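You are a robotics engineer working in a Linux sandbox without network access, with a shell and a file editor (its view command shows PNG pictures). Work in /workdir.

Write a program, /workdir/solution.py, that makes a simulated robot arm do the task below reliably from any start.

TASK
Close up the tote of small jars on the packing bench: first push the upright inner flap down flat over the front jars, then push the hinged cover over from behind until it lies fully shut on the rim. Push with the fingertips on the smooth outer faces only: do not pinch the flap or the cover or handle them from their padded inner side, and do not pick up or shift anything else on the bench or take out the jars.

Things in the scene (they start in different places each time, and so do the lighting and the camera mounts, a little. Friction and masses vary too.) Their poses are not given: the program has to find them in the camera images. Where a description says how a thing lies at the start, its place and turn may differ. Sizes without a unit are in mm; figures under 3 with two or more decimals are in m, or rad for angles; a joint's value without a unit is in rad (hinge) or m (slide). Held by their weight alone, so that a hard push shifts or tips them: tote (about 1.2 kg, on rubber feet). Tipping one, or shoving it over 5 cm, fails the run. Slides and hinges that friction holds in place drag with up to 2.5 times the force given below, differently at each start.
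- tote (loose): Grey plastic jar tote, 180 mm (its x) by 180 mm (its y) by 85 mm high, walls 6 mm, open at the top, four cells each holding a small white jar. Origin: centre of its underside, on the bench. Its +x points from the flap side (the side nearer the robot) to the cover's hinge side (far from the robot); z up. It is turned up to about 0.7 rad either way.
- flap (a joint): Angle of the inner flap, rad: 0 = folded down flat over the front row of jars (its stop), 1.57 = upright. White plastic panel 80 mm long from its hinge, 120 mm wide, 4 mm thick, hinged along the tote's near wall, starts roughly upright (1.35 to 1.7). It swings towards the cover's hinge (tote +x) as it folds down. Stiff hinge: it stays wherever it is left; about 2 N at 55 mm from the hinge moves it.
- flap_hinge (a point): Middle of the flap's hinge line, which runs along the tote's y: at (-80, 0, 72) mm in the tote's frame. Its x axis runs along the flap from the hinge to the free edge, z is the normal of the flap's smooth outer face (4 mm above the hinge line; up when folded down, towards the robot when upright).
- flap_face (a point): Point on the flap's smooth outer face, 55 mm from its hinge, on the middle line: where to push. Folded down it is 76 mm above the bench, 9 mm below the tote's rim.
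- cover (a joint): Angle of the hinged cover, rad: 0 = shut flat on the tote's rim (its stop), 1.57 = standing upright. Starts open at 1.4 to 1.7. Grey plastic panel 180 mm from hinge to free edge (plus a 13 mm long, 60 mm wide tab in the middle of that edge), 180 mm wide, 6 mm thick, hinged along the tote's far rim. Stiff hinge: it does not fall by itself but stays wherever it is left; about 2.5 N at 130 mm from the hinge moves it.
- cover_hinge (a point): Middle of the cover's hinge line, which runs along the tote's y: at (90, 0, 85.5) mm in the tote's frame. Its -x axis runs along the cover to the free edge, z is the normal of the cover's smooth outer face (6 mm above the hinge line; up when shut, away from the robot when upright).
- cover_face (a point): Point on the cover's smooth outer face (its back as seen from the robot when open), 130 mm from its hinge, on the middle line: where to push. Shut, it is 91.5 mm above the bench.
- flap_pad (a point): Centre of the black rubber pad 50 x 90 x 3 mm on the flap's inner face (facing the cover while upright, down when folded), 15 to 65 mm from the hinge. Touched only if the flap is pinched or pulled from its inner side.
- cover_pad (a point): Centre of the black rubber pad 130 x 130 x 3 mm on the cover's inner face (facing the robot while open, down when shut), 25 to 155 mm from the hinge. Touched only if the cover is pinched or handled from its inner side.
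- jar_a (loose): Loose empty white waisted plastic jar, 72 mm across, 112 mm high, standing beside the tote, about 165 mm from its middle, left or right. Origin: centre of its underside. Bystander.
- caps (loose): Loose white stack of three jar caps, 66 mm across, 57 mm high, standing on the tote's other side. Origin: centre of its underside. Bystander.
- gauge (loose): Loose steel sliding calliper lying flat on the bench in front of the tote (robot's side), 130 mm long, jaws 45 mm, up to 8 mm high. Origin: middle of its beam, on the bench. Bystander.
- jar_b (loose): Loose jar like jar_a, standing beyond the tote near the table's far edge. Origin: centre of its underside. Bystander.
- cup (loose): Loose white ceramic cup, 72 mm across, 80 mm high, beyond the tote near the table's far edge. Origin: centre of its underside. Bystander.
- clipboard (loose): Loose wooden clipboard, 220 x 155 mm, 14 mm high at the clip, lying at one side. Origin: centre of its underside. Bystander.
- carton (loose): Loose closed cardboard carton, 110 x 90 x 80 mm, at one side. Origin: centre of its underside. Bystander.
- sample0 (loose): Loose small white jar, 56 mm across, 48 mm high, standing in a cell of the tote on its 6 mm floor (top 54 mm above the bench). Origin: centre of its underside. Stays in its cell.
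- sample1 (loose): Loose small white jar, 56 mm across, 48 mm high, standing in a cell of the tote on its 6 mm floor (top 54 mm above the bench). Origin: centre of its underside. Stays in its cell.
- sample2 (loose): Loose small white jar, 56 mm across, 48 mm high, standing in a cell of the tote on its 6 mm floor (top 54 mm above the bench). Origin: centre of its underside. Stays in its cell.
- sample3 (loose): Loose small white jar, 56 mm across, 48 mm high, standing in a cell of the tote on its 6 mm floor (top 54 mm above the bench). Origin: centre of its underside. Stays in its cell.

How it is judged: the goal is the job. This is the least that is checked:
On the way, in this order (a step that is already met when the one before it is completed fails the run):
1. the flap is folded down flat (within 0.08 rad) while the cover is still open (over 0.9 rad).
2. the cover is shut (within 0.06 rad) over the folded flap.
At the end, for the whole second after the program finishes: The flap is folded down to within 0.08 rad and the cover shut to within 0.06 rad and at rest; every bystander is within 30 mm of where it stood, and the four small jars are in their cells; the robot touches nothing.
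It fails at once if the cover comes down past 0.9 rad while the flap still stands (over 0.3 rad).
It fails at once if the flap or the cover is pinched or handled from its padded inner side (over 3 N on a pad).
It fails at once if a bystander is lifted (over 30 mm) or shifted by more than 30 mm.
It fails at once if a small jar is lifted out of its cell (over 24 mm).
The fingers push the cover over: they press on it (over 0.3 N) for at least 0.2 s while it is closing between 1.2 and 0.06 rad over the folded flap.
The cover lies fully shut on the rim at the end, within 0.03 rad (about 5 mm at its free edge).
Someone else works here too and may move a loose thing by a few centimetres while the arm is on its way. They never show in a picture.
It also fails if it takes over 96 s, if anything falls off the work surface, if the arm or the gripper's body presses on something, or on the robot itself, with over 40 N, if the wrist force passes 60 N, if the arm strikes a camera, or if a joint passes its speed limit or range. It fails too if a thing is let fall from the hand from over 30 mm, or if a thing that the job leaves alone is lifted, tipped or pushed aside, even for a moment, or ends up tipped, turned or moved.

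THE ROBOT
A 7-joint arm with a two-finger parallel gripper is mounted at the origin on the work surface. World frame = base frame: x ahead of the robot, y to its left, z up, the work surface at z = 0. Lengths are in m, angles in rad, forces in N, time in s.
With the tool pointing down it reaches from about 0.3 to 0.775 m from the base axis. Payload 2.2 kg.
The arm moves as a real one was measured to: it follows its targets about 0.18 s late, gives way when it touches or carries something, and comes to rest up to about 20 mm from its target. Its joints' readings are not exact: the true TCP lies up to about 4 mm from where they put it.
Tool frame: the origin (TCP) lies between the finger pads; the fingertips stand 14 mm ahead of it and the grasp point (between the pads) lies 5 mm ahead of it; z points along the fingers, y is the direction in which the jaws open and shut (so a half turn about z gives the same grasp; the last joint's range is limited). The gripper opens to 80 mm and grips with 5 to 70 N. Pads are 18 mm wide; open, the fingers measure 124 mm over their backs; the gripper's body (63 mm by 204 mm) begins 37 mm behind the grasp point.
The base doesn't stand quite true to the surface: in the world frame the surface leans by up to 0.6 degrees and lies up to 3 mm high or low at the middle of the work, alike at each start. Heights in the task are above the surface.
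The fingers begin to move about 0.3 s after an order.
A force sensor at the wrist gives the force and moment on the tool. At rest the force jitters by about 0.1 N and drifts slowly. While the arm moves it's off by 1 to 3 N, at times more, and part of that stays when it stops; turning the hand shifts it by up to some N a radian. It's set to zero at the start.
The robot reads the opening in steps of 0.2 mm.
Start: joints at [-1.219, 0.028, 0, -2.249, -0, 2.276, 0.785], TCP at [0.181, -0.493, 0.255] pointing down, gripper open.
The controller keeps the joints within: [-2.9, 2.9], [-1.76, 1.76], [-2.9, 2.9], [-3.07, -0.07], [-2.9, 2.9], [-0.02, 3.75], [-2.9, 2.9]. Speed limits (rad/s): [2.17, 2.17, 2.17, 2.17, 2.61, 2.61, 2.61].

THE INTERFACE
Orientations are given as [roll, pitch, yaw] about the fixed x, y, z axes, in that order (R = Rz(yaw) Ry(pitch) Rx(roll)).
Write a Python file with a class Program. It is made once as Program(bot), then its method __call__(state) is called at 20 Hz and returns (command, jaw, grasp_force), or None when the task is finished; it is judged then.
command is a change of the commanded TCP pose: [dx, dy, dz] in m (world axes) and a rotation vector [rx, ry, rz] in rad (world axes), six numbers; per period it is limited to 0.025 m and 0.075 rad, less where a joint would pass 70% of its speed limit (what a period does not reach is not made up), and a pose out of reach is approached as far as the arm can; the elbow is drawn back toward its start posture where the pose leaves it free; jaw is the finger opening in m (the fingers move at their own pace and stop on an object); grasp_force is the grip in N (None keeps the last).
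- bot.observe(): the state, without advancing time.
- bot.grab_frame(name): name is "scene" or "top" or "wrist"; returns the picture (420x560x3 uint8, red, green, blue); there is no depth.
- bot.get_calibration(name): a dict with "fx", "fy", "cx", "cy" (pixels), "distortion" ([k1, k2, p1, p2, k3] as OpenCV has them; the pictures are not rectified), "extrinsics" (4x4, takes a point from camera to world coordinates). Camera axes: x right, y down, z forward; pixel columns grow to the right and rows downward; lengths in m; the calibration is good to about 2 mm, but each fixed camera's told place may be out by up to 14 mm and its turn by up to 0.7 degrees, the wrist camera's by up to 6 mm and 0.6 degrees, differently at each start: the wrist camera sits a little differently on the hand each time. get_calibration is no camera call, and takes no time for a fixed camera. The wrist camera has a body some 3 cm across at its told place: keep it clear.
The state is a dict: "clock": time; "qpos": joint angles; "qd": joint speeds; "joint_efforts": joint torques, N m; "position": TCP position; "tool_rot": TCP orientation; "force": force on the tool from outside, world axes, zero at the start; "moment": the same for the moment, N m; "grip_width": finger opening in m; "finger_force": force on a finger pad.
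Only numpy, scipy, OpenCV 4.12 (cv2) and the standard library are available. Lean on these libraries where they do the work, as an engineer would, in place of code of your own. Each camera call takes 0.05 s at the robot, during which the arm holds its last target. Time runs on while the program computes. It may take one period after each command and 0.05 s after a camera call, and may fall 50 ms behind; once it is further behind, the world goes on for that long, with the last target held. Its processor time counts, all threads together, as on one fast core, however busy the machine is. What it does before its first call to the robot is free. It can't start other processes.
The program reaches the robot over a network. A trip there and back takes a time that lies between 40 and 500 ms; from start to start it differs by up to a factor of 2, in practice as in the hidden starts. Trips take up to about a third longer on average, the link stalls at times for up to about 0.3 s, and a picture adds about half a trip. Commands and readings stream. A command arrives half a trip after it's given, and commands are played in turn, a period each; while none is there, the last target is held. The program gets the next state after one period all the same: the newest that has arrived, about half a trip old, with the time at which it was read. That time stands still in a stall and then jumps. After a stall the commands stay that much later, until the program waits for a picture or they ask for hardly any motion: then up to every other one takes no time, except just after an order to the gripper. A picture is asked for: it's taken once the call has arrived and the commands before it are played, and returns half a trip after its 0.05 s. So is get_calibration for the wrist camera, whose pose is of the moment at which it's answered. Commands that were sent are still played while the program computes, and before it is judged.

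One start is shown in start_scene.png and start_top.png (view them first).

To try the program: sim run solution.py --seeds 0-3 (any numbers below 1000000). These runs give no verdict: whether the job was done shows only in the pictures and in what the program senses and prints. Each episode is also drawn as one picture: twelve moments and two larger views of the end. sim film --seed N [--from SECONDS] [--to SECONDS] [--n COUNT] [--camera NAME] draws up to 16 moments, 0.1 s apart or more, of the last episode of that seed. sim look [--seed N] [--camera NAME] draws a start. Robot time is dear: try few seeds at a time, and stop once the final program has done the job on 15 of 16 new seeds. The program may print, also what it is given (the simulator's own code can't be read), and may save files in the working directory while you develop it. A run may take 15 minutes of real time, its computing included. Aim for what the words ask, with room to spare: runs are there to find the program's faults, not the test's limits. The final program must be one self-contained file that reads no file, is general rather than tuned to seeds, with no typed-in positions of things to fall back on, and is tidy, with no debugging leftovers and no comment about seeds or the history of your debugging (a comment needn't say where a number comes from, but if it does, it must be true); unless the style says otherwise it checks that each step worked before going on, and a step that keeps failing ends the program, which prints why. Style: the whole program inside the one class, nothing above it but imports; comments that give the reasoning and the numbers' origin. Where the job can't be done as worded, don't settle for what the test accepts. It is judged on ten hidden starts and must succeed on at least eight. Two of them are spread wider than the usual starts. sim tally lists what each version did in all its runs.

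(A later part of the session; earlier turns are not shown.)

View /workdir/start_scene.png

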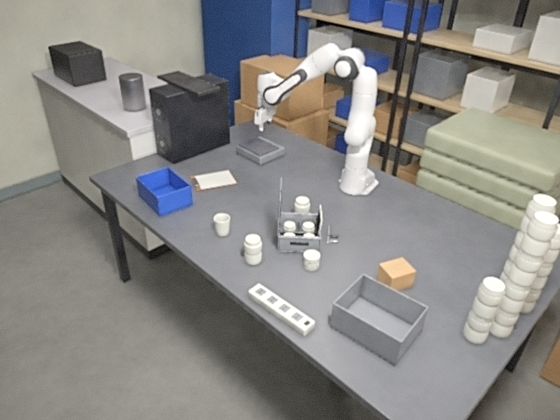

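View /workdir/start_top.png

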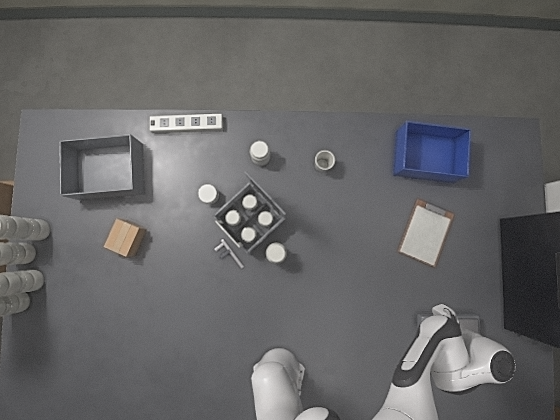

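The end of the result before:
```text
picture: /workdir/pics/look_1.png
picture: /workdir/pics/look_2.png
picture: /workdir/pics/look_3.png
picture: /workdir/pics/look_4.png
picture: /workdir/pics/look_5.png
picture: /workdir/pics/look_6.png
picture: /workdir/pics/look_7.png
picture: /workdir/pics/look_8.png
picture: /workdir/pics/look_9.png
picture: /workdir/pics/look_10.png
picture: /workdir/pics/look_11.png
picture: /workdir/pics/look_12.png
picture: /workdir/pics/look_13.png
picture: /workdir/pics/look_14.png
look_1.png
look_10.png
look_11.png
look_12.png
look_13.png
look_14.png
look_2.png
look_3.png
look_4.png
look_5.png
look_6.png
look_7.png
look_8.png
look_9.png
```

```bash
cd /workdir; python3 -c "
import cv2,numpy as np
I=[cv2.imread(f'pics/look_{i}.png') for i in range(1,15)]
print([i.shape for i in I])
cv2.imwrite('/tmp/z.png',np.vstack([np.hstack(I[r*3:r*3+3]) for r in range(4)]))
"
```

View /tmp/z.png

View /workdir/pics/look_13.png

```text
[(420, 560, 3), (420, 560, 3), (420, 560, 3), (420, 560, 3), (420, 560, 3), (420, 560, 3), (420, 560, 3), (420, 560, 3), (420, 560, 3), (420, 560, 3), (420, 560, 3), (420, 560, 3), (420, 560, 3), (420, 560, 3)]
```

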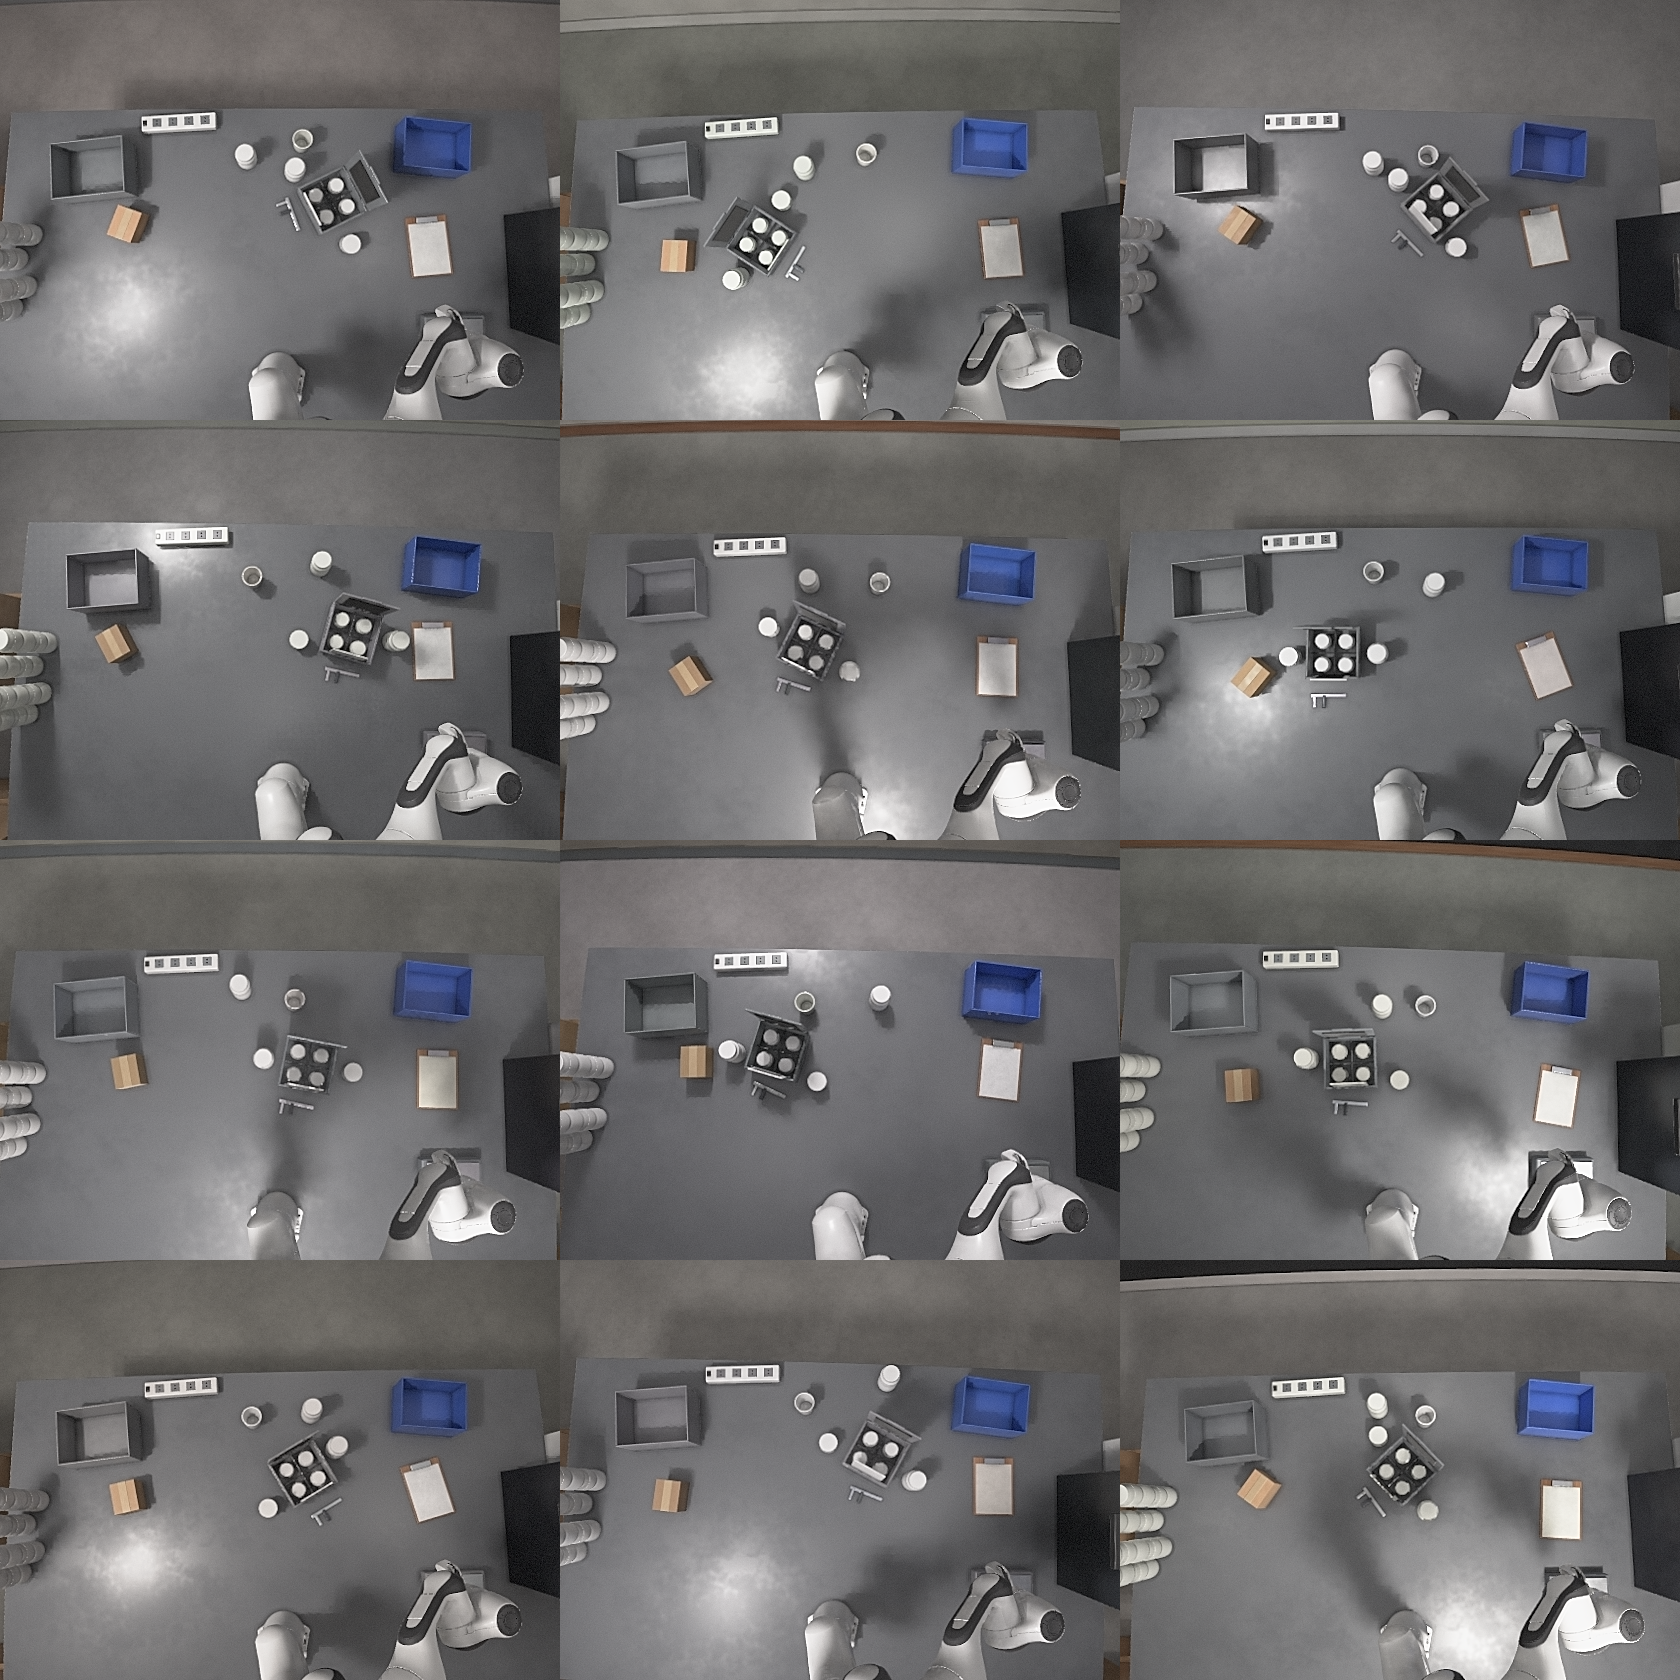

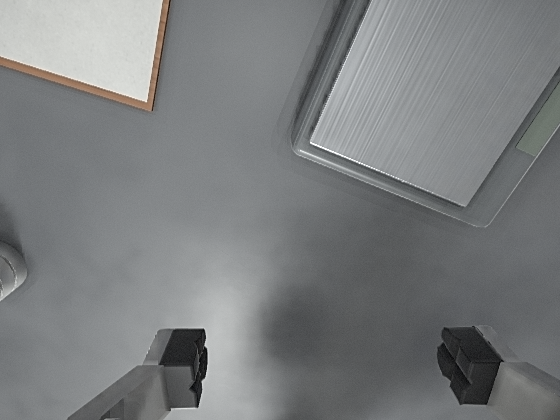

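```bash
cd /workdir; mkdir -p dev data; cat > dev/probe0.py <<'E'
import numpy as np, pickle
class Program:
    def __init__(s,bot):
        s.bot=bot
        np.set_printoptions(precision=4,suppress=True,linewidth=150)
        print(bot.observe())
        d={}
        for n in("top","scene","wrist"):
            c=bot.get_calibration(n);print(n,c, bot.observe()['clock']);d[n]=(c,bot.grab_frame(n))
        d['state']=bot.observe()
        pickle.dump(d,open('/workdir/data/p0.pkl','wb'))
    def __call__(s,st):
        print(st);return None
E
sim run dev/probe0.py --seeds 0
```

```text
seed 0: ran (2.69 s)
  peaks (forces smoothed over 0.04 s; joint_speed as a share of its limit): {'wrist_N': 0.04, 'joint_speed': 0.0}
  printed:
    {'clock': 0.0, 'qpos': array([-1.2191,  0.0277,  0.0001, -2.2526, -0.    ,  2.2766,  0.7854]), 'qd': array([-0.0024, -0.0004, -0.0022, -0.    ,  0.0009,  0.0039,  0.0004]), 'joint_efforts': array([ -0.1485, -29.5482,  -0.1165,  21.4284,   0.4757,   2.4272,   0.0299]), 'position': array([ 0.1804, -0.4915,  0.2531]), 'tool_rot': array([-3.1416,  0.0036, -1.219 ]), 'force': array([0., 0., 0.]), 'moment': array([-0.0024, -0.0016, -0.0037]), 'finger_force': 0.0, 'grip_width': 0.08058499999999999}
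    top {'fx': 347.25523508840985, 'fy': 347.25523508840985, 'cx': 278.00641914475574, 'cy': 209.04236307049737, 'distortion': array([-0.0494,  0.    ,  0.    ,  0.    ,  0.    ]), 'extrinsics': array([[-0.013 , -0.994 ,  0.1083,  0.4518],
           [-0.9999,  0.0125, -0.0053,  0.0067],
           [ 0.0039, -0.1083, -0.9941,  1.2819],
           [ 0.    ,  0.    ,  0.    ,  1.    ]])} 0.0
    scene {'fx': 458.2005587475995, 'fy': 458.2005587475995, 'cx': 275.4867053143932, 'cy': 207.34969089691552, 'distortion': array([-0.0339,  0.    ,  0.    ,  0.    ,  0.    ]), 'extrinsics': array([[-0.6968,  0.3966, -0.5977,  1.7603],
           [ 0.7172,  0.3946, -0.5744,  1.1917],
           [ 0.0081, -0.8289, -0.5594,  1.2766],
           [ 0.    ,  0.    ,  0.    ,  1.    ]])} 0.2583
    wrist {'fx': 333.66118444986813, 'fy': 333.66118444986813, 'cx': 276.5222098294553, 'cy': 211.6745016567256, 'distortion': array([0., 0., 0., 0., 0.]), 'extrinsics': array([[-0.9385, -0.3197, -0.1307,  0.2204],
           [-0.3454,  0.8698,  0.3523, -0.5633],
           [ 0.0011,  0.3757, -0.9267,  0.3307],
           [ 0.    ,  0.    ,  0.    ,  1.    ]])} 0.875
    {'clock': 1.2833, 'qpos': array([-1.2191,  0.0277,  0.0001, -2.2526, -0.    ,  2.2766,  0.7854]), 'qd': array([-0.0016, -0.0008, -0.0004,  0.0009,  0.001 ,  0.0009,  0.0008]), 'joint_efforts': array([ -0.1443, -29.5476,  -0.1159,  21.4265,   0.4766,   2.424 ,   0.0239]), 'position': array([ 0.1804, -0.4915,  0.2531]), 'tool_rot': array([ 3.1416,  0.0036, -1.219 ]), 'force': array([ 0.0568, -0.0822,  0.0092]), 'moment': array([ 0.008 , -0.0056, -0.012 ]), 'finger_force': 0.0, 'grip_width': 0.08058499999999999}
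1 run
```

```bash
cd /workdir; for s in $(seq 12 47); do sim look --seed $s --camera top >/dev/null; done; ls pics | wc -l
cat > dev/coarse.py <<'E'
import numpy as np, cv2, pickle, time
def project(cal,P):
    T=np.asarray(cal['extrinsics']);q=(P-T[:3,3])@T[:3,:3]
    x=q[...,0]/q[...,2];y=q[...,1]/q[...,2];k=cal['distortion'];r2=x*x+y*y
    d=1+k[0]*r2+k[1]*r2**2+k[4]*r2**3
    return np.stack([cal['fx']*x*d+cal['cx'],cal['fy']*y*d+cal['cy']],-1)
def coarse(img,cal):
    res=0.004
    xs=np.arange(0.25,0.9,res);ys=np.arange(-0.55,0.55,res)
    X,Y=np.meshgrid(xs,ys,indexing='ij')
    uv=project(cal,np.stack([X,Y,np.full_like(X,0.054)],-1)).astype(np.float32)
    g=cv2.remap(np.log(img.min(2).astype(np.float32)+20),uv[...,0],uv[...,1],cv2.INTER_LINEAR,borderMode=cv2.BORDER_REPLICATE)
    a=np.arange(-12,13)*res;r=np.hypot(*np.meshgrid(a,a))
    k1=(r<0.022).astype(np.float32);k2=((r>0.031)&(r<0.043)).astype(np.float32)
    b=cv2.filter2D(g,-1,k1/k1.sum()-k2/k2.sum())
    b=cv2.dilate(b,np.ones((3,3)))*.5+b*.5
    out=[]
    for yaw in np.arange(0,np.pi/2,0.05):
        S=[]
        for k in range(4):
            an=yaw+np.pi/4+k*np.pi/2;d=0.041*2**.5/res
            S.append(cv2.warpAffine(b,np.float32([[1,0,-d*np.sin(an)],[0,1,-d*np.cos(an)]]),b.shape[::-1]))
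        S=np.array(S);s=S.mean(0)+S.min(0)
        i,j=np.unravel_index(s.argmax(),s.shape);best=s[i,j];s[max(i-25,0):i+25,max(j-25,0):j+25]=0
        out.append((best,xs[i],ys[j],yaw,s.max()))
    o=max(out);return o[:4]+(max(q[4] for q in out),)
if __name__=='__main__':
    cal=pickle.load(open('data/p0.pkl','rb'))['top'][0];T=[]
    for n,i in enumerate(list(range(1,13))+list(range(15,51))):
        im=cv2.imread(f'pics/look_{i}.png');t=time.time();o=coarse(im,cal);print(n,np.round(o,3),round(np.hypot(o[1],o[2]),3),round(time.time()-t,3))
        u,v=project(cal,np.array([o[1],o[2],0.054])).astype(int)
        c=cv2.resize(im[v-60:v+60,u-60:u+60],(240,240),interpolation=cv2.INTER_CUBIC)
        for k in range(4):
            an=o[3]+np.pi/4+k*np.pi/2;p=(project(cal,np.array([o[1]+.058*np.cos(an),o[2]+.058*np.sin(an),.054]))-[u-60,v-60]+.5)*2
            cv2.circle(c,tuple(p.astype(int)),2,(0,0,255),-1)
        cv2.putText(c,str(n),(3,15),0,.5,(0,255,255));T.append(c)
    cv2.imwrite('/tmp/z.png',np.vstack([np.hstack(T[r*8:r*8+8]) for r in range(6)]))
E
python3 dev/coarse.py
```

View /tmp/z.png

```text
50
0 [ 1.794  0.614 -0.19   0.45   0.451] 0.643 0.04
1 [2.123 0.478 0.27  1.    0.427] 0.549 0.036
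2 [ 1.91   0.586 -0.13   0.7    0.508] 0.6 0.038
3 [ 1.991  0.566 -0.254  1.25   0.505] 0.62 0.043
4 [1.835 0.526 0.098 1.1   0.447] 0.535 0.036
5 [2.551 0.506 0.23  1.55  0.539] 0.556 0.036
6 [ 1.362  0.53  -0.102  1.4    0.384] 0.54 0.037
7 [1.904 0.582 0.214 1.25  0.544] 0.62 0.037
8 [1.734 0.542 0.17  0.    0.461] 0.568 0.036
9 [ 2.258  0.57  -0.082  0.5    0.476] 0.576 0.037
10 [ 1.524  0.638 -0.134  1.05   0.407] 0.652 0.035
11 [ 2.042  0.578 -0.014  0.75   0.471] 0.578 0.036
12 [2.385 0.586 0.266 1.05  0.649] 0.644 0.034
13 [2.083 0.578 0.154 0.8   0.487] 0.598 0.036
14 [ 2.324  0.642 -0.13   0.75   0.557] 0.655 0.036
15 [1.722 0.542 0.206 1.25  0.472] 0.58 0.035
16 [ 2.423  0.574 -0.158  1.     0.551] 0.595 0.035
17 [ 1.918  0.538 -0.166  1.45   0.445] 0.563 0.035
18 [1.6   0.622 0.126 1.05  0.557] 0.635 0.034
19 [1.841 0.466 0.322 1.35  0.422] 0.566 0.035
20 [ 1.815  0.558 -0.054  1.4    0.429] 0.561 0.036
21 [ 1.56   0.634 -0.05   0.4    0.397] 0.636 0.035
22 [ 2.133  0.566 -0.162  0.2    0.492] 0.589 0.034
23 [1.552 0.594 0.03  0.75  0.397] 0.595 0.036
24 [1.886 0.618 0.018 0.2   0.47 ] 0.618 0.035
25 [ 1.071  0.454 -0.302  1.1    0.365] 0.545 0.035
26 [ 1.933  0.578 -0.158  0.05   0.44 ] 0.599 0.036
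27 [1.413 0.582 0.002 1.45  0.467] 0.582 0.036
28 [1.712 0.454 0.254 0.9   0.444] 0.52 0.036
29 [ 2.144  0.542 -0.022  1.35   0.533] 0.542 0.035
30 [ 2.202  0.514 -0.034  0.05   0.486] 0.515 0.035
31 [ 1.797  0.53  -0.174  0.25   0.421] 0.558 0.036
32 [2.181 0.522 0.098 1.4   0.435] 0.531 0.034
33 [1.65  0.542 0.106 1.5   0.455] 0.552 0.036
34 [1.831 0.498 0.154 0.5   0.445] 0.521 0.036
35 [ 1.249  0.614 -0.03   0.9    0.312] 0.615 0.038
36 [1.383 0.582 0.062 0.05  0.416] 0.585 0.035
37 [ 2.518e+00  5.100e-01 -2.000e-03  4.500e-01  5.790e-01] 0.51 0.038
38 [ 1.332  0.506 -0.266  1.5    0.381] 0.572 0.036
39 [ 1.893  0.542 -0.03   1.     0.515] 0.543 0.037
40 [1.451 0.578 0.066 1.25  0.385] 0.582 0.035
41 [1.805 0.53  0.122 0.7   0.38 ] 0.544 0.036
42 [ 1.578  0.61  -0.03   0.3    0.415] 0.611 0.034
43 [ 2.073  0.542 -0.23   0.7    0.528] 0.589 0.035
44 [ 1.782  0.482 -0.154  0.8    0.399] 0.506 0.036
45 [ 1.915  0.582 -0.01   0.2    0.446] 0.582 0.036
46 [ 1.544  0.578 -0.31   1.55   0.394] 0.656 0.036
47 [2.102 0.514 0.086 0.7   0.531] 0.521 0.037
```

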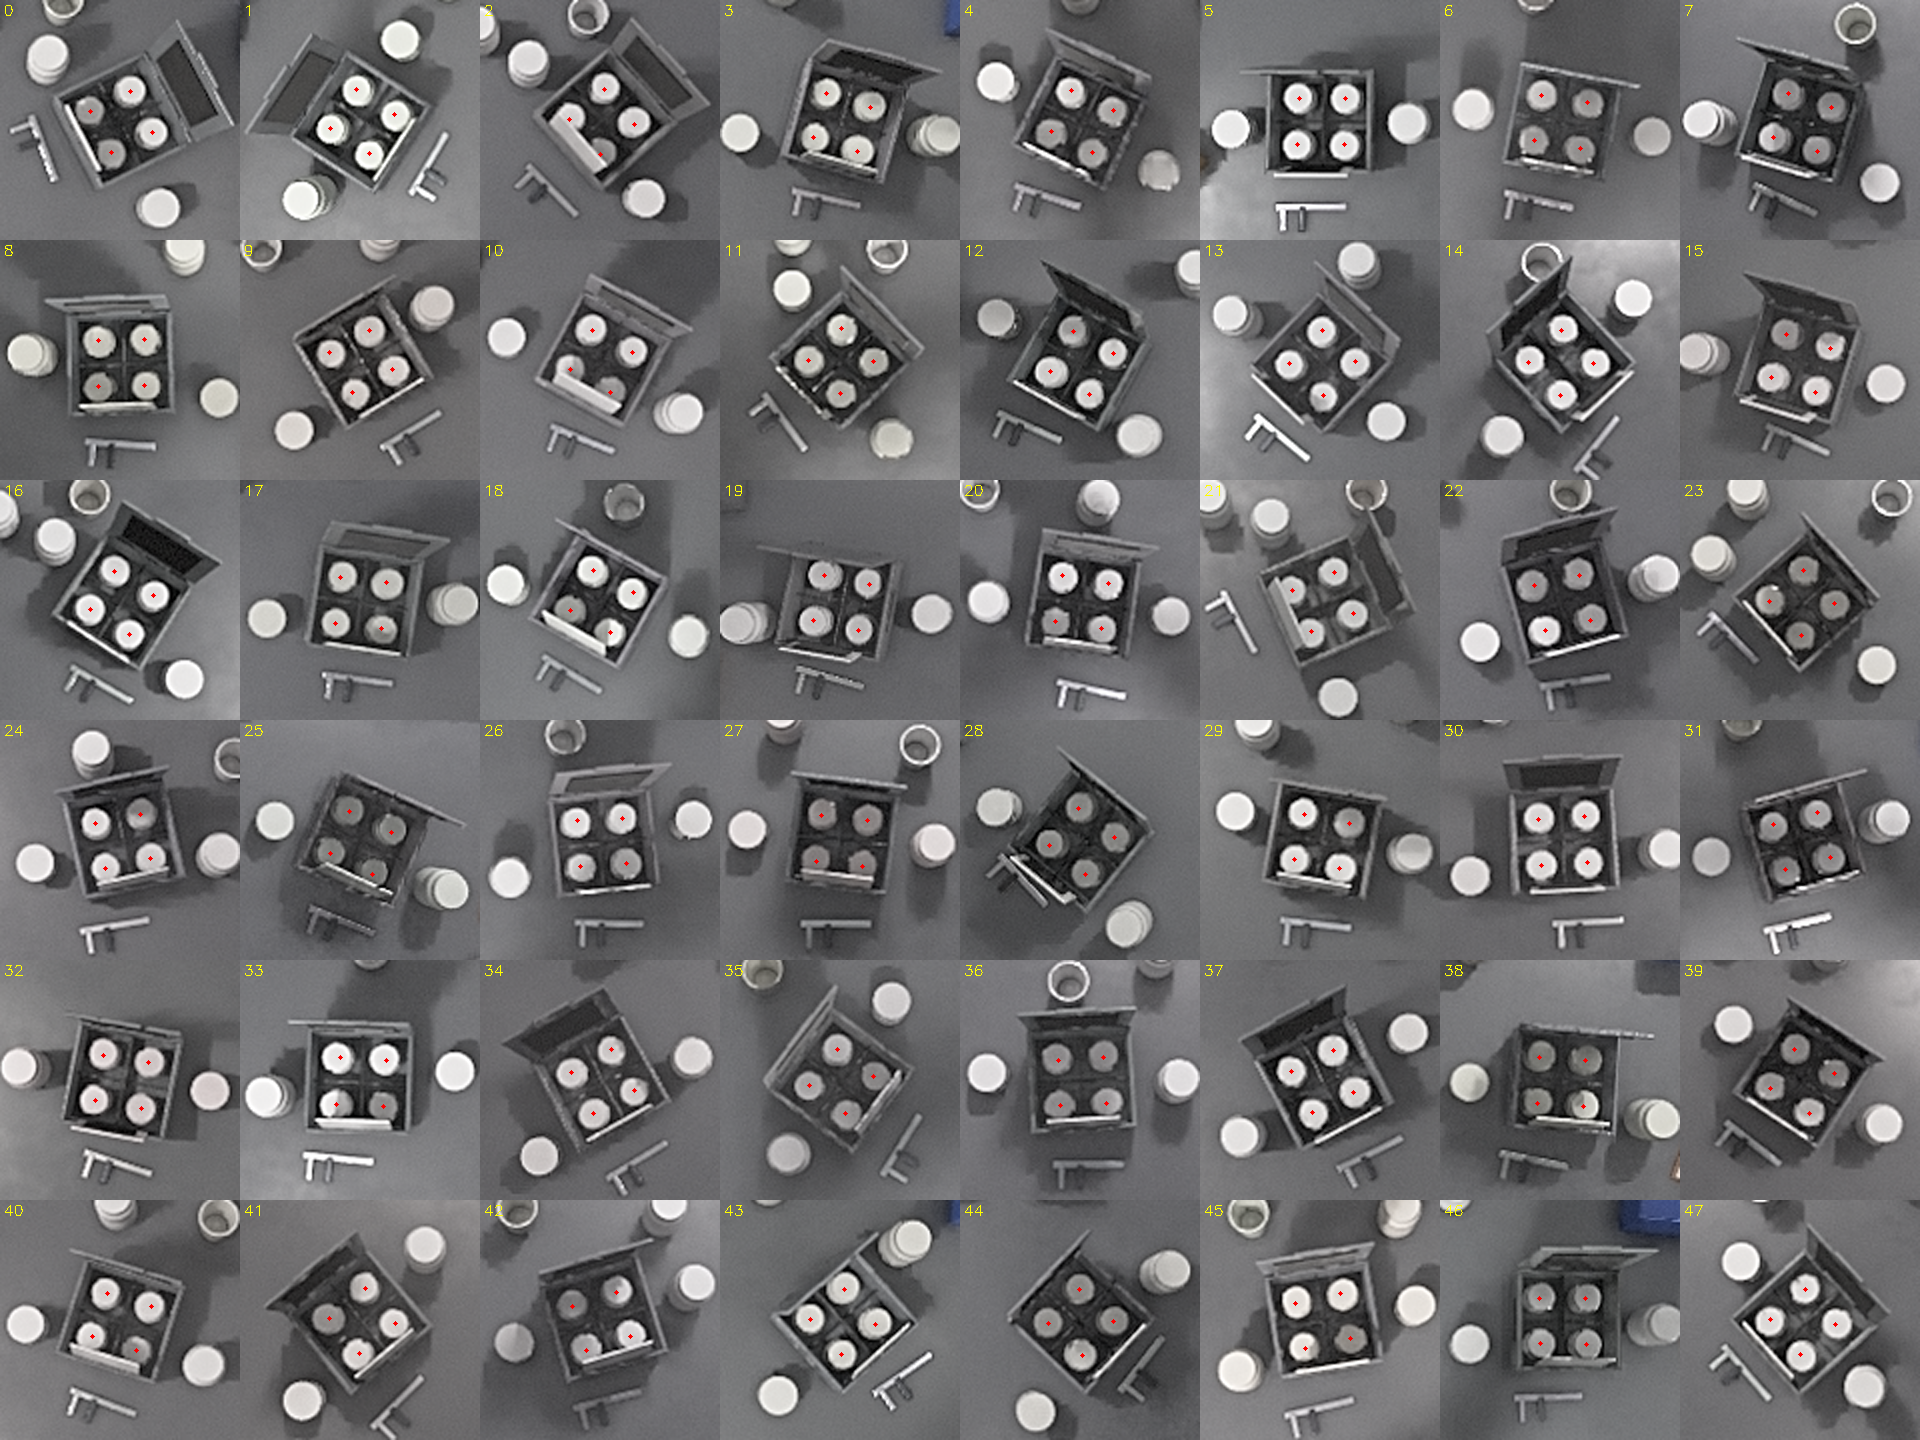

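```bash
cd /workdir; python3 - <<'E'
src=open('dev/coarse.py').read().split("if __name__")[0]
src+='''
from scipy.spatial.transform import Rotation as Rot
class Program:
    def __init__(s,bot):
        s.bot=bot;s.st=bot.observe();s.p=s.st['position'].copy();s.R=Rot.from_euler('xyz',s.st['tool_rot']);s.log=[];s.views=[];s.g=s.run()
    def __call__(s,st):
        s.st=st
        c=next(s.g,None)
        s.log.append((st,s.p.copy(),s.R.as_rotvec()))
        if c is None:
            pickle.dump((s.log,s.views,s.o),open('/workdir/data/p1_%d.pkl'%int(s.o[1]*1000),'wb'));return None
        return c,0.0,20
    def ori(s,yaw,tilt): return Rot.from_euler('z',yaw)*Rot.from_euler('y',-tilt)*Rot.from_euler('x',np.pi)
    def move(s,p,R,v=0.25):
        p0,R0=s.p.copy(),s.R;w=(R*R0.inv()).as_rotvec()
        n=int(max(np.linalg.norm(p-p0)/v,np.linalg.norm(w)/0.8,0.3)*1.5*20)
        for i in range(1,n+1):
            u=i/n;u=u*u*(3-2*u);q=p0+(p-p0)*u;Q=Rot.from_rotvec(w*u)*R0
            c=np.r_[q-s.p,(Q*s.R.inv()).as_rotvec()];s.p,s.R=q,Q;yield c
    def wait(s,t):
        for i in range(int(t*20)): yield np.zeros(6)
    def view(s,n):
        im=s.bot.grab_frame(n);s.views.append((n,im,s.bot.get_calibration(n),s.bot.observe()))
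    def run(s):
        s.view('top');s.view('scene');s.o=o=coarse(s.views[0][1],s.views[0][2])
        b=np.arctan2(o[2],o[1])*.6;yaw=b+(o[3]-b+np.pi/4)%(np.pi/2)-np.pi/4
        c=np.array([o[1],o[2],0]);T=Rot.from_euler('z',yaw)
        yield from s.move(s.p+[0.06,0.04,0.13],s.R)
        for loc,tilt in (([-.06,0,.36],.38),([-.16,0,.27],.6),([-.13,0,.20],.4),([.13,0,.34],-.1)):
            yield from s.move(c+T.apply(loc),s.ori(yaw,tilt)) if loc[0]<0 else s.two(c,T,loc,yaw,tilt)
            yield from s.wait(1.5);s.view('wrist')
            print(np.round(s.st['position']-s.p,4),np.round((Rot.from_euler('xyz',s.st['tool_rot'])*s.R.inv()).as_rotvec(),3),np.round(s.st['qpos'],2),np.round(s.st['force'],1))
    def two(s,c,T,loc,yaw,tilt):
        yield from s.move(c+T.apply([-.13,0,.34]),s.R)
        yield from s.move(c+T.apply(loc),s.ori(yaw,tilt),.12)
'''
open('dev/probe1.py','w').write(src)
E
sim run dev/probe1.py --seeds 3-4; sim run dev/probe1.py --seeds 10; ls data
```

```text
seed 3: ran (18.57 s)
  peaks (forces smoothed over 0.04 s; joint_speed as a share of its limit): {'wrist_N': 1.51, 'joint_speed': 0.4}
  printed:
    [-0.0031  0.0018 -0.0008] [ 0.008  0.004 -0.015] [-0.57 -0.22  0.14 -2.36  0.15  2.51  0.53] [-1.5  0.3 -0.4]
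    [ 0.0026 -0.0023 -0.006 ] [ 0.006  0.015 -0.014] [-0.25 -0.34 -0.16 -2.86  0.43  3.1   0.24] [-1.1 -0.1 -0.7]
    [-0.0047  0.0007 -0.0036] [-0.014 -0.007  0.009] [-0.25 -0.08 -0.15 -2.74  0.38  3.06  0.27] [-1.2  0.1 -0.4]
    [-0.0008 -0.0001 -0.0045] [ 0.013 -0.016  0.017] [-0.38  0.7  -0.   -1.02  0.01  1.63  0.65] [-1.  -0.  -0.1]
seed 4: ran (20.7 s)
  peaks (forces smoothed over 0.04 s; joint_speed as a share of its limit): {'wrist_N': 1.82, 'joint_speed': 0.37}
  printed:
    [-0.0067 -0.0042 -0.0037] [-0.006  0.004  0.012] [-0.1  -0.41  0.45 -2.49 -0.13  2.39  1.62] [ 1.6 -1.1  0.2]
    [ 0.0012 -0.001  -0.0016] [-0.007  0.013  0.01 ] [ 0.02 -0.5   0.57 -2.8  -0.5   2.66  2.18] [ 1.4 -0.9  0.3]
    [-0.0054 -0.0037 -0.0019] [0.001 0.006 0.001] [ 0.05 -0.21  0.39 -2.75 -0.62  2.76  2.2 ] [ 1.7 -0.6  0.1]
    [-0.003  -0.0012 -0.0053] [-0.021 -0.016 -0.015] [ 0.13  0.3  -0.04 -1.64  0.04  1.87  1.3 ] [ 2.3 -1.1 -0.1]
seed 3 drawn, picture: /workdir/pics/film_3_3.png
seed 4 drawn, picture: /workdir/pics/film_3_4.png
2 run
seed 10: ran (20.62 s)
  peaks (forces smoothed over 0.04 s; joint_speed as a share of its limit): {'wrist_N': 1.57, 'joint_speed': 0.44}
  printed:
    [-0.0079  0.0006 -0.0034] [0.003 0.007 0.014] [-0.47 -0.14  0.29 -2.28 -0.13  2.49  1.22] [ 0.3 -1.4 -0.4]
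    [ 0.0025  0.0001 -0.005 ] [0.01  0.018 0.013] [-0.57 -0.27  0.41 -2.72 -0.64  2.98  1.76] [ 0.7 -1.6 -0.1]
    [-0.0051  0.0018 -0.0036] [ 0.011 -0.012 -0.004] [-0.47 -0.01  0.28 -2.6  -0.64  2.95  1.73] [ 0.5 -1.6 -0.2]
    [ 0.0013  0.0002 -0.0042] [-0.022  0.001 -0.017] [-0.28  0.89  0.02 -0.68 -0.01  1.48  1.06] [-0.2 -1.2 -0.1]
seed 10 drawn, picture: /workdir/pics/film_4_10.png
1 run
p0.pkl
p1_514.pkl
p1_550.pkl
p1_610.pkl
```

```bash
cd /workdir; python3 -c "
import cv2,numpy as np,pickle,glob
R=[]
for f in sorted(glob.glob('data/p1_*')):
    l,v,o=pickle.load(open(f,'rb'));R.append(np.hstack([x[1][...,::-1] for x in v[2:]]));print(f,o)
cv2.imwrite('/tmp/z.png',np.vstack(R))"
```

View /tmp/z.png

View /workdir/pics/film_4_10.png

```text
data/p1_514.pkl (np.float32(1.8834229), np.float64(0.5140000000000002), np.float64(0.12200000000000055), np.float64(1.1500000000000001), np.float32(0.46895587))
data/p1_550.pkl (np.float32(2.0186968), np.float64(0.5500000000000003), np.float64(-0.23799999999999977), np.float64(1.3), np.float32(0.5381024))
data/p1_610.pkl (np.float32(1.5117345), np.float64(0.6100000000000003), np.float64(-0.13399999999999967), np.float64(1.05), np.float32(0.41432494))
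```

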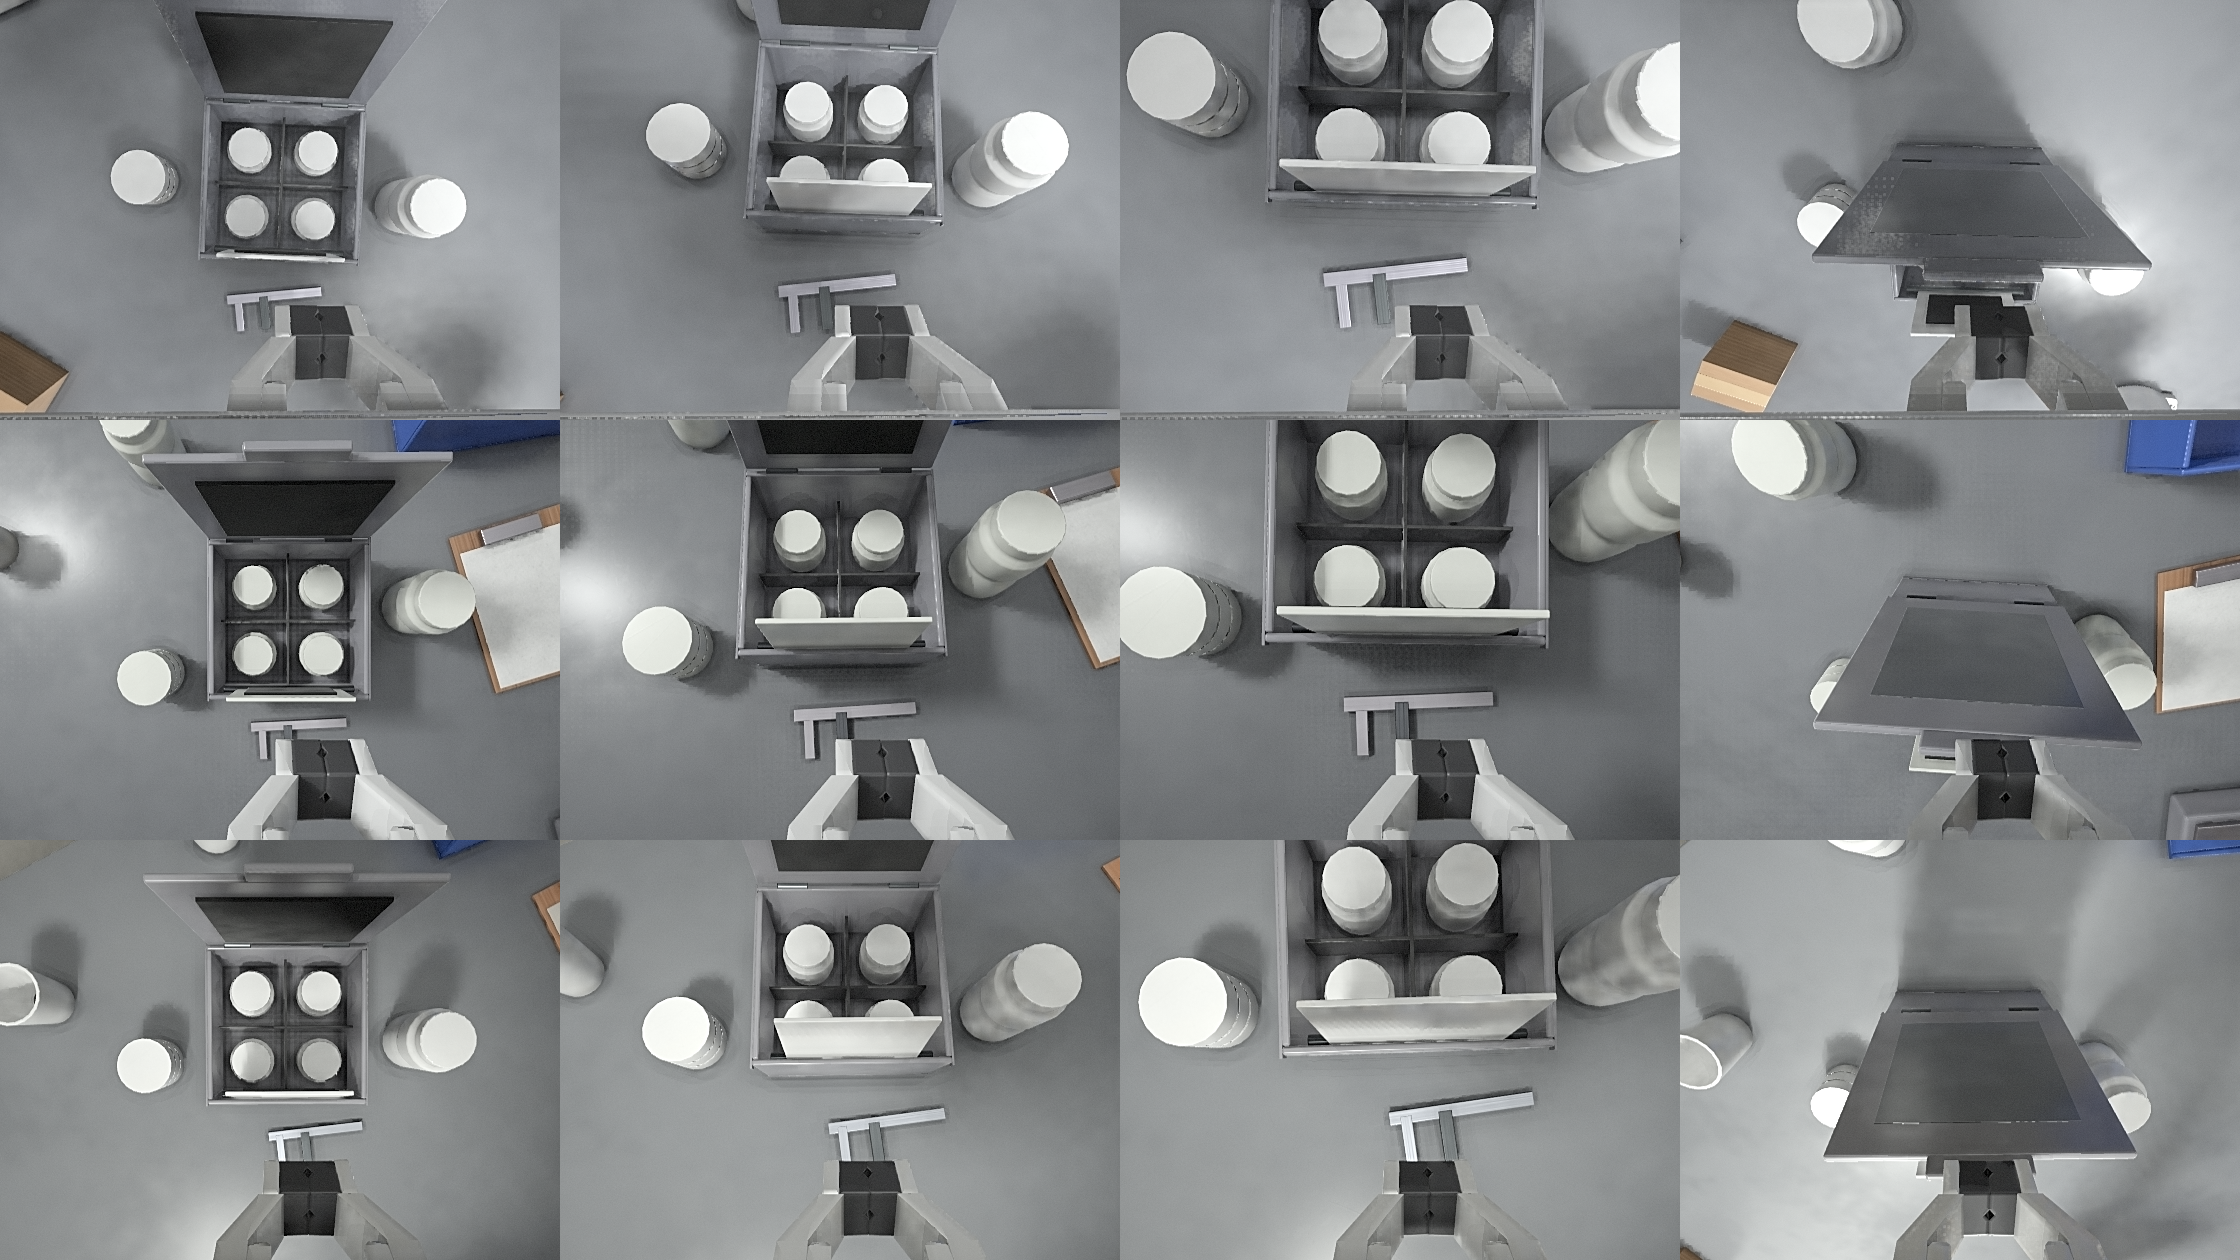

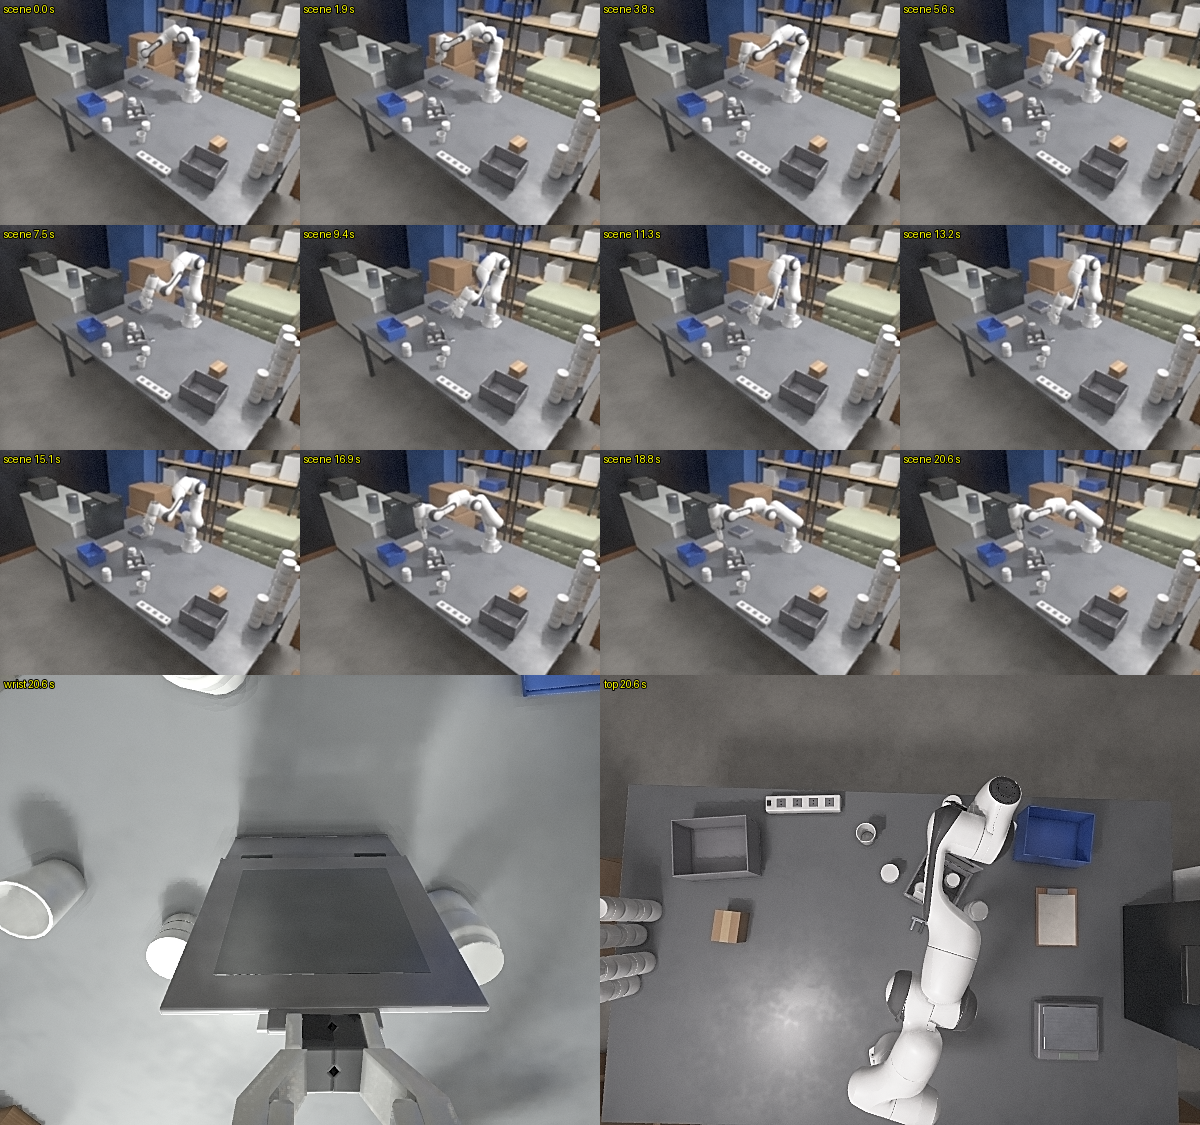

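```bash
cd /workdir; python3 -c "
import cv2,numpy as np,pickle,glob
R=[]
for f in sorted(glob.glob('data/p1_*'))[:2]:
    l,v,o=pickle.load(open(f,'rb'));R.append(cv2.resize(v[2][1][0:330,120:470,::-1],None,fx=2.8,fy=2.8,interpolation=cv2.INTER_CUBIC))
cv2.imwrite('/tmp/z.png',np.hstack(R))
from scipy.spatial.transform import Rotation as Rot
np.set_printoptions(precision=4,suppress=True,linewidth=150)
for f in sorted(glob.glob('data/p1_*')):
    l,v,o=pickle.load(open(f,'rb'))
    for n,im,c,st in v[2:]:
        R=Rot.from_euler('xyz',st['tool_rot']);T=c['extrinsics']
        print(R.inv().apply(T[:3,3]-st['position']),(R.inv()*Rot.from_matrix(T[:3,:3])).as_euler('xyz'),c['fx'],st['clock'])
    t=np.array([x[0]['clock'] for x in l]);print(np.diff(t)[20:80])
"
```

View /tmp/z.png

```text
[ 0.0809 -0.0128 -0.0778] [-0.3815  0.0011  1.5699] 333.66118444986813 7.5417
[ 0.0809 -0.0128 -0.0778] [-0.3815  0.0011  1.5699] 333.66118444986813 10.525
[ 0.0809 -0.0128 -0.0778] [-0.3815  0.0011  1.5699] 333.66118444986813 13.1083
[ 0.0809 -0.0128 -0.0778] [-0.3815  0.0011  1.5699] 333.66118444986813 19.3
[0.0333 0.0417 0.0833 0.05   0.0334 0.05   0.0666 0.0334 0.05   0.0666 0.0167 0.0333 0.0917 0.05   0.05   0.05   0.0583 0.0167 0.05   0.0833 0.025
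 0.05   0.025  0.05   0.0917 0.05   0.05   0.0583 0.0334 0.0416 0.075  0.0167 0.05   0.0833 0.0417 0.05   0.05   0.0583 0.05   0.05   0.05   0.05
 0.05   0.05   0.0417 0.0583 0.0084 0.     0.     0.     0.2416 0.0334 0.0583 0.05   0.0083 0.05   0.1    0.05   0.025  0.05  ]
[ 0.0809 -0.0128 -0.0778] [-0.3816  0.0011  1.5699] 333.66118444986813 5.6
[ 0.0809 -0.0128 -0.0778] [-0.3815  0.0011  1.5699] 333.66118444986813 8.4917
[ 0.0809 -0.0128 -0.0778] [-0.3815  0.0011  1.5699] 333.66118444986813 11.0667
[ 0.0809 -0.0128 -0.0778] [-0.3815  0.0011  1.5699] 333.66118444986813 17.1833
[0.05   0.0416 0.05   0.05   0.05   0.025  0.05   0.05   0.075  0.0417 0.0583 0.0584 0.0416 0.05   0.0584 0.0416 0.0417 0.05   0.05   0.0417 0.05
 0.075  0.05   0.05   0.0333 0.0583 0.05   0.0584 0.0416 0.05   0.05   0.0584 0.05   0.05   0.0416 0.05   0.0584 0.0333 0.05   0.05   0.05   0.05
 0.05   0.0417 0.0666 0.025  0.0334 0.0916 0.0417 0.0583 0.0584 0.05   0.05   0.0083 0.05   0.075  0.05   0.0583 0.05   0.0417]
[ 0.0809 -0.0128 -0.0778] [-0.3816  0.0011  1.5699] 333.66118444986813 7.0083
[ 0.0809 -0.0128 -0.0778] [-0.3815  0.0011  1.5699] 333.66118444986813 10.15
[ 0.0809 -0.0128 -0.0778] [-0.3815  0.0011  1.5699] 333.66118444986813 12.8917
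[ 0.0809 -0.0128 -0.0778] [-0.3815  0.0011  1.5699] 333.66118444986813 19.1833
[0.05   0.05   0.05   0.05   0.05   0.05   0.0333 0.0334 0.05   0.0666 0.0667 0.05   0.05   0.05   0.05   0.05   0.0417 0.05   0.05   0.05   0.0583
 0.0333 0.     0.0417 0.1167 0.0583 0.05   0.0417 0.05   0.0583 0.05   0.0333 0.05   0.0584 0.0583 0.05   0.0333 0.     0.0417 0.05   0.1167 0.05
 0.0583 0.05   0.05   0.05   0.05   0.05   0.05   0.05   0.05   0.05   0.05   0.05   0.05   0.05   0.05   0.025  0.05   0.05  ]
```

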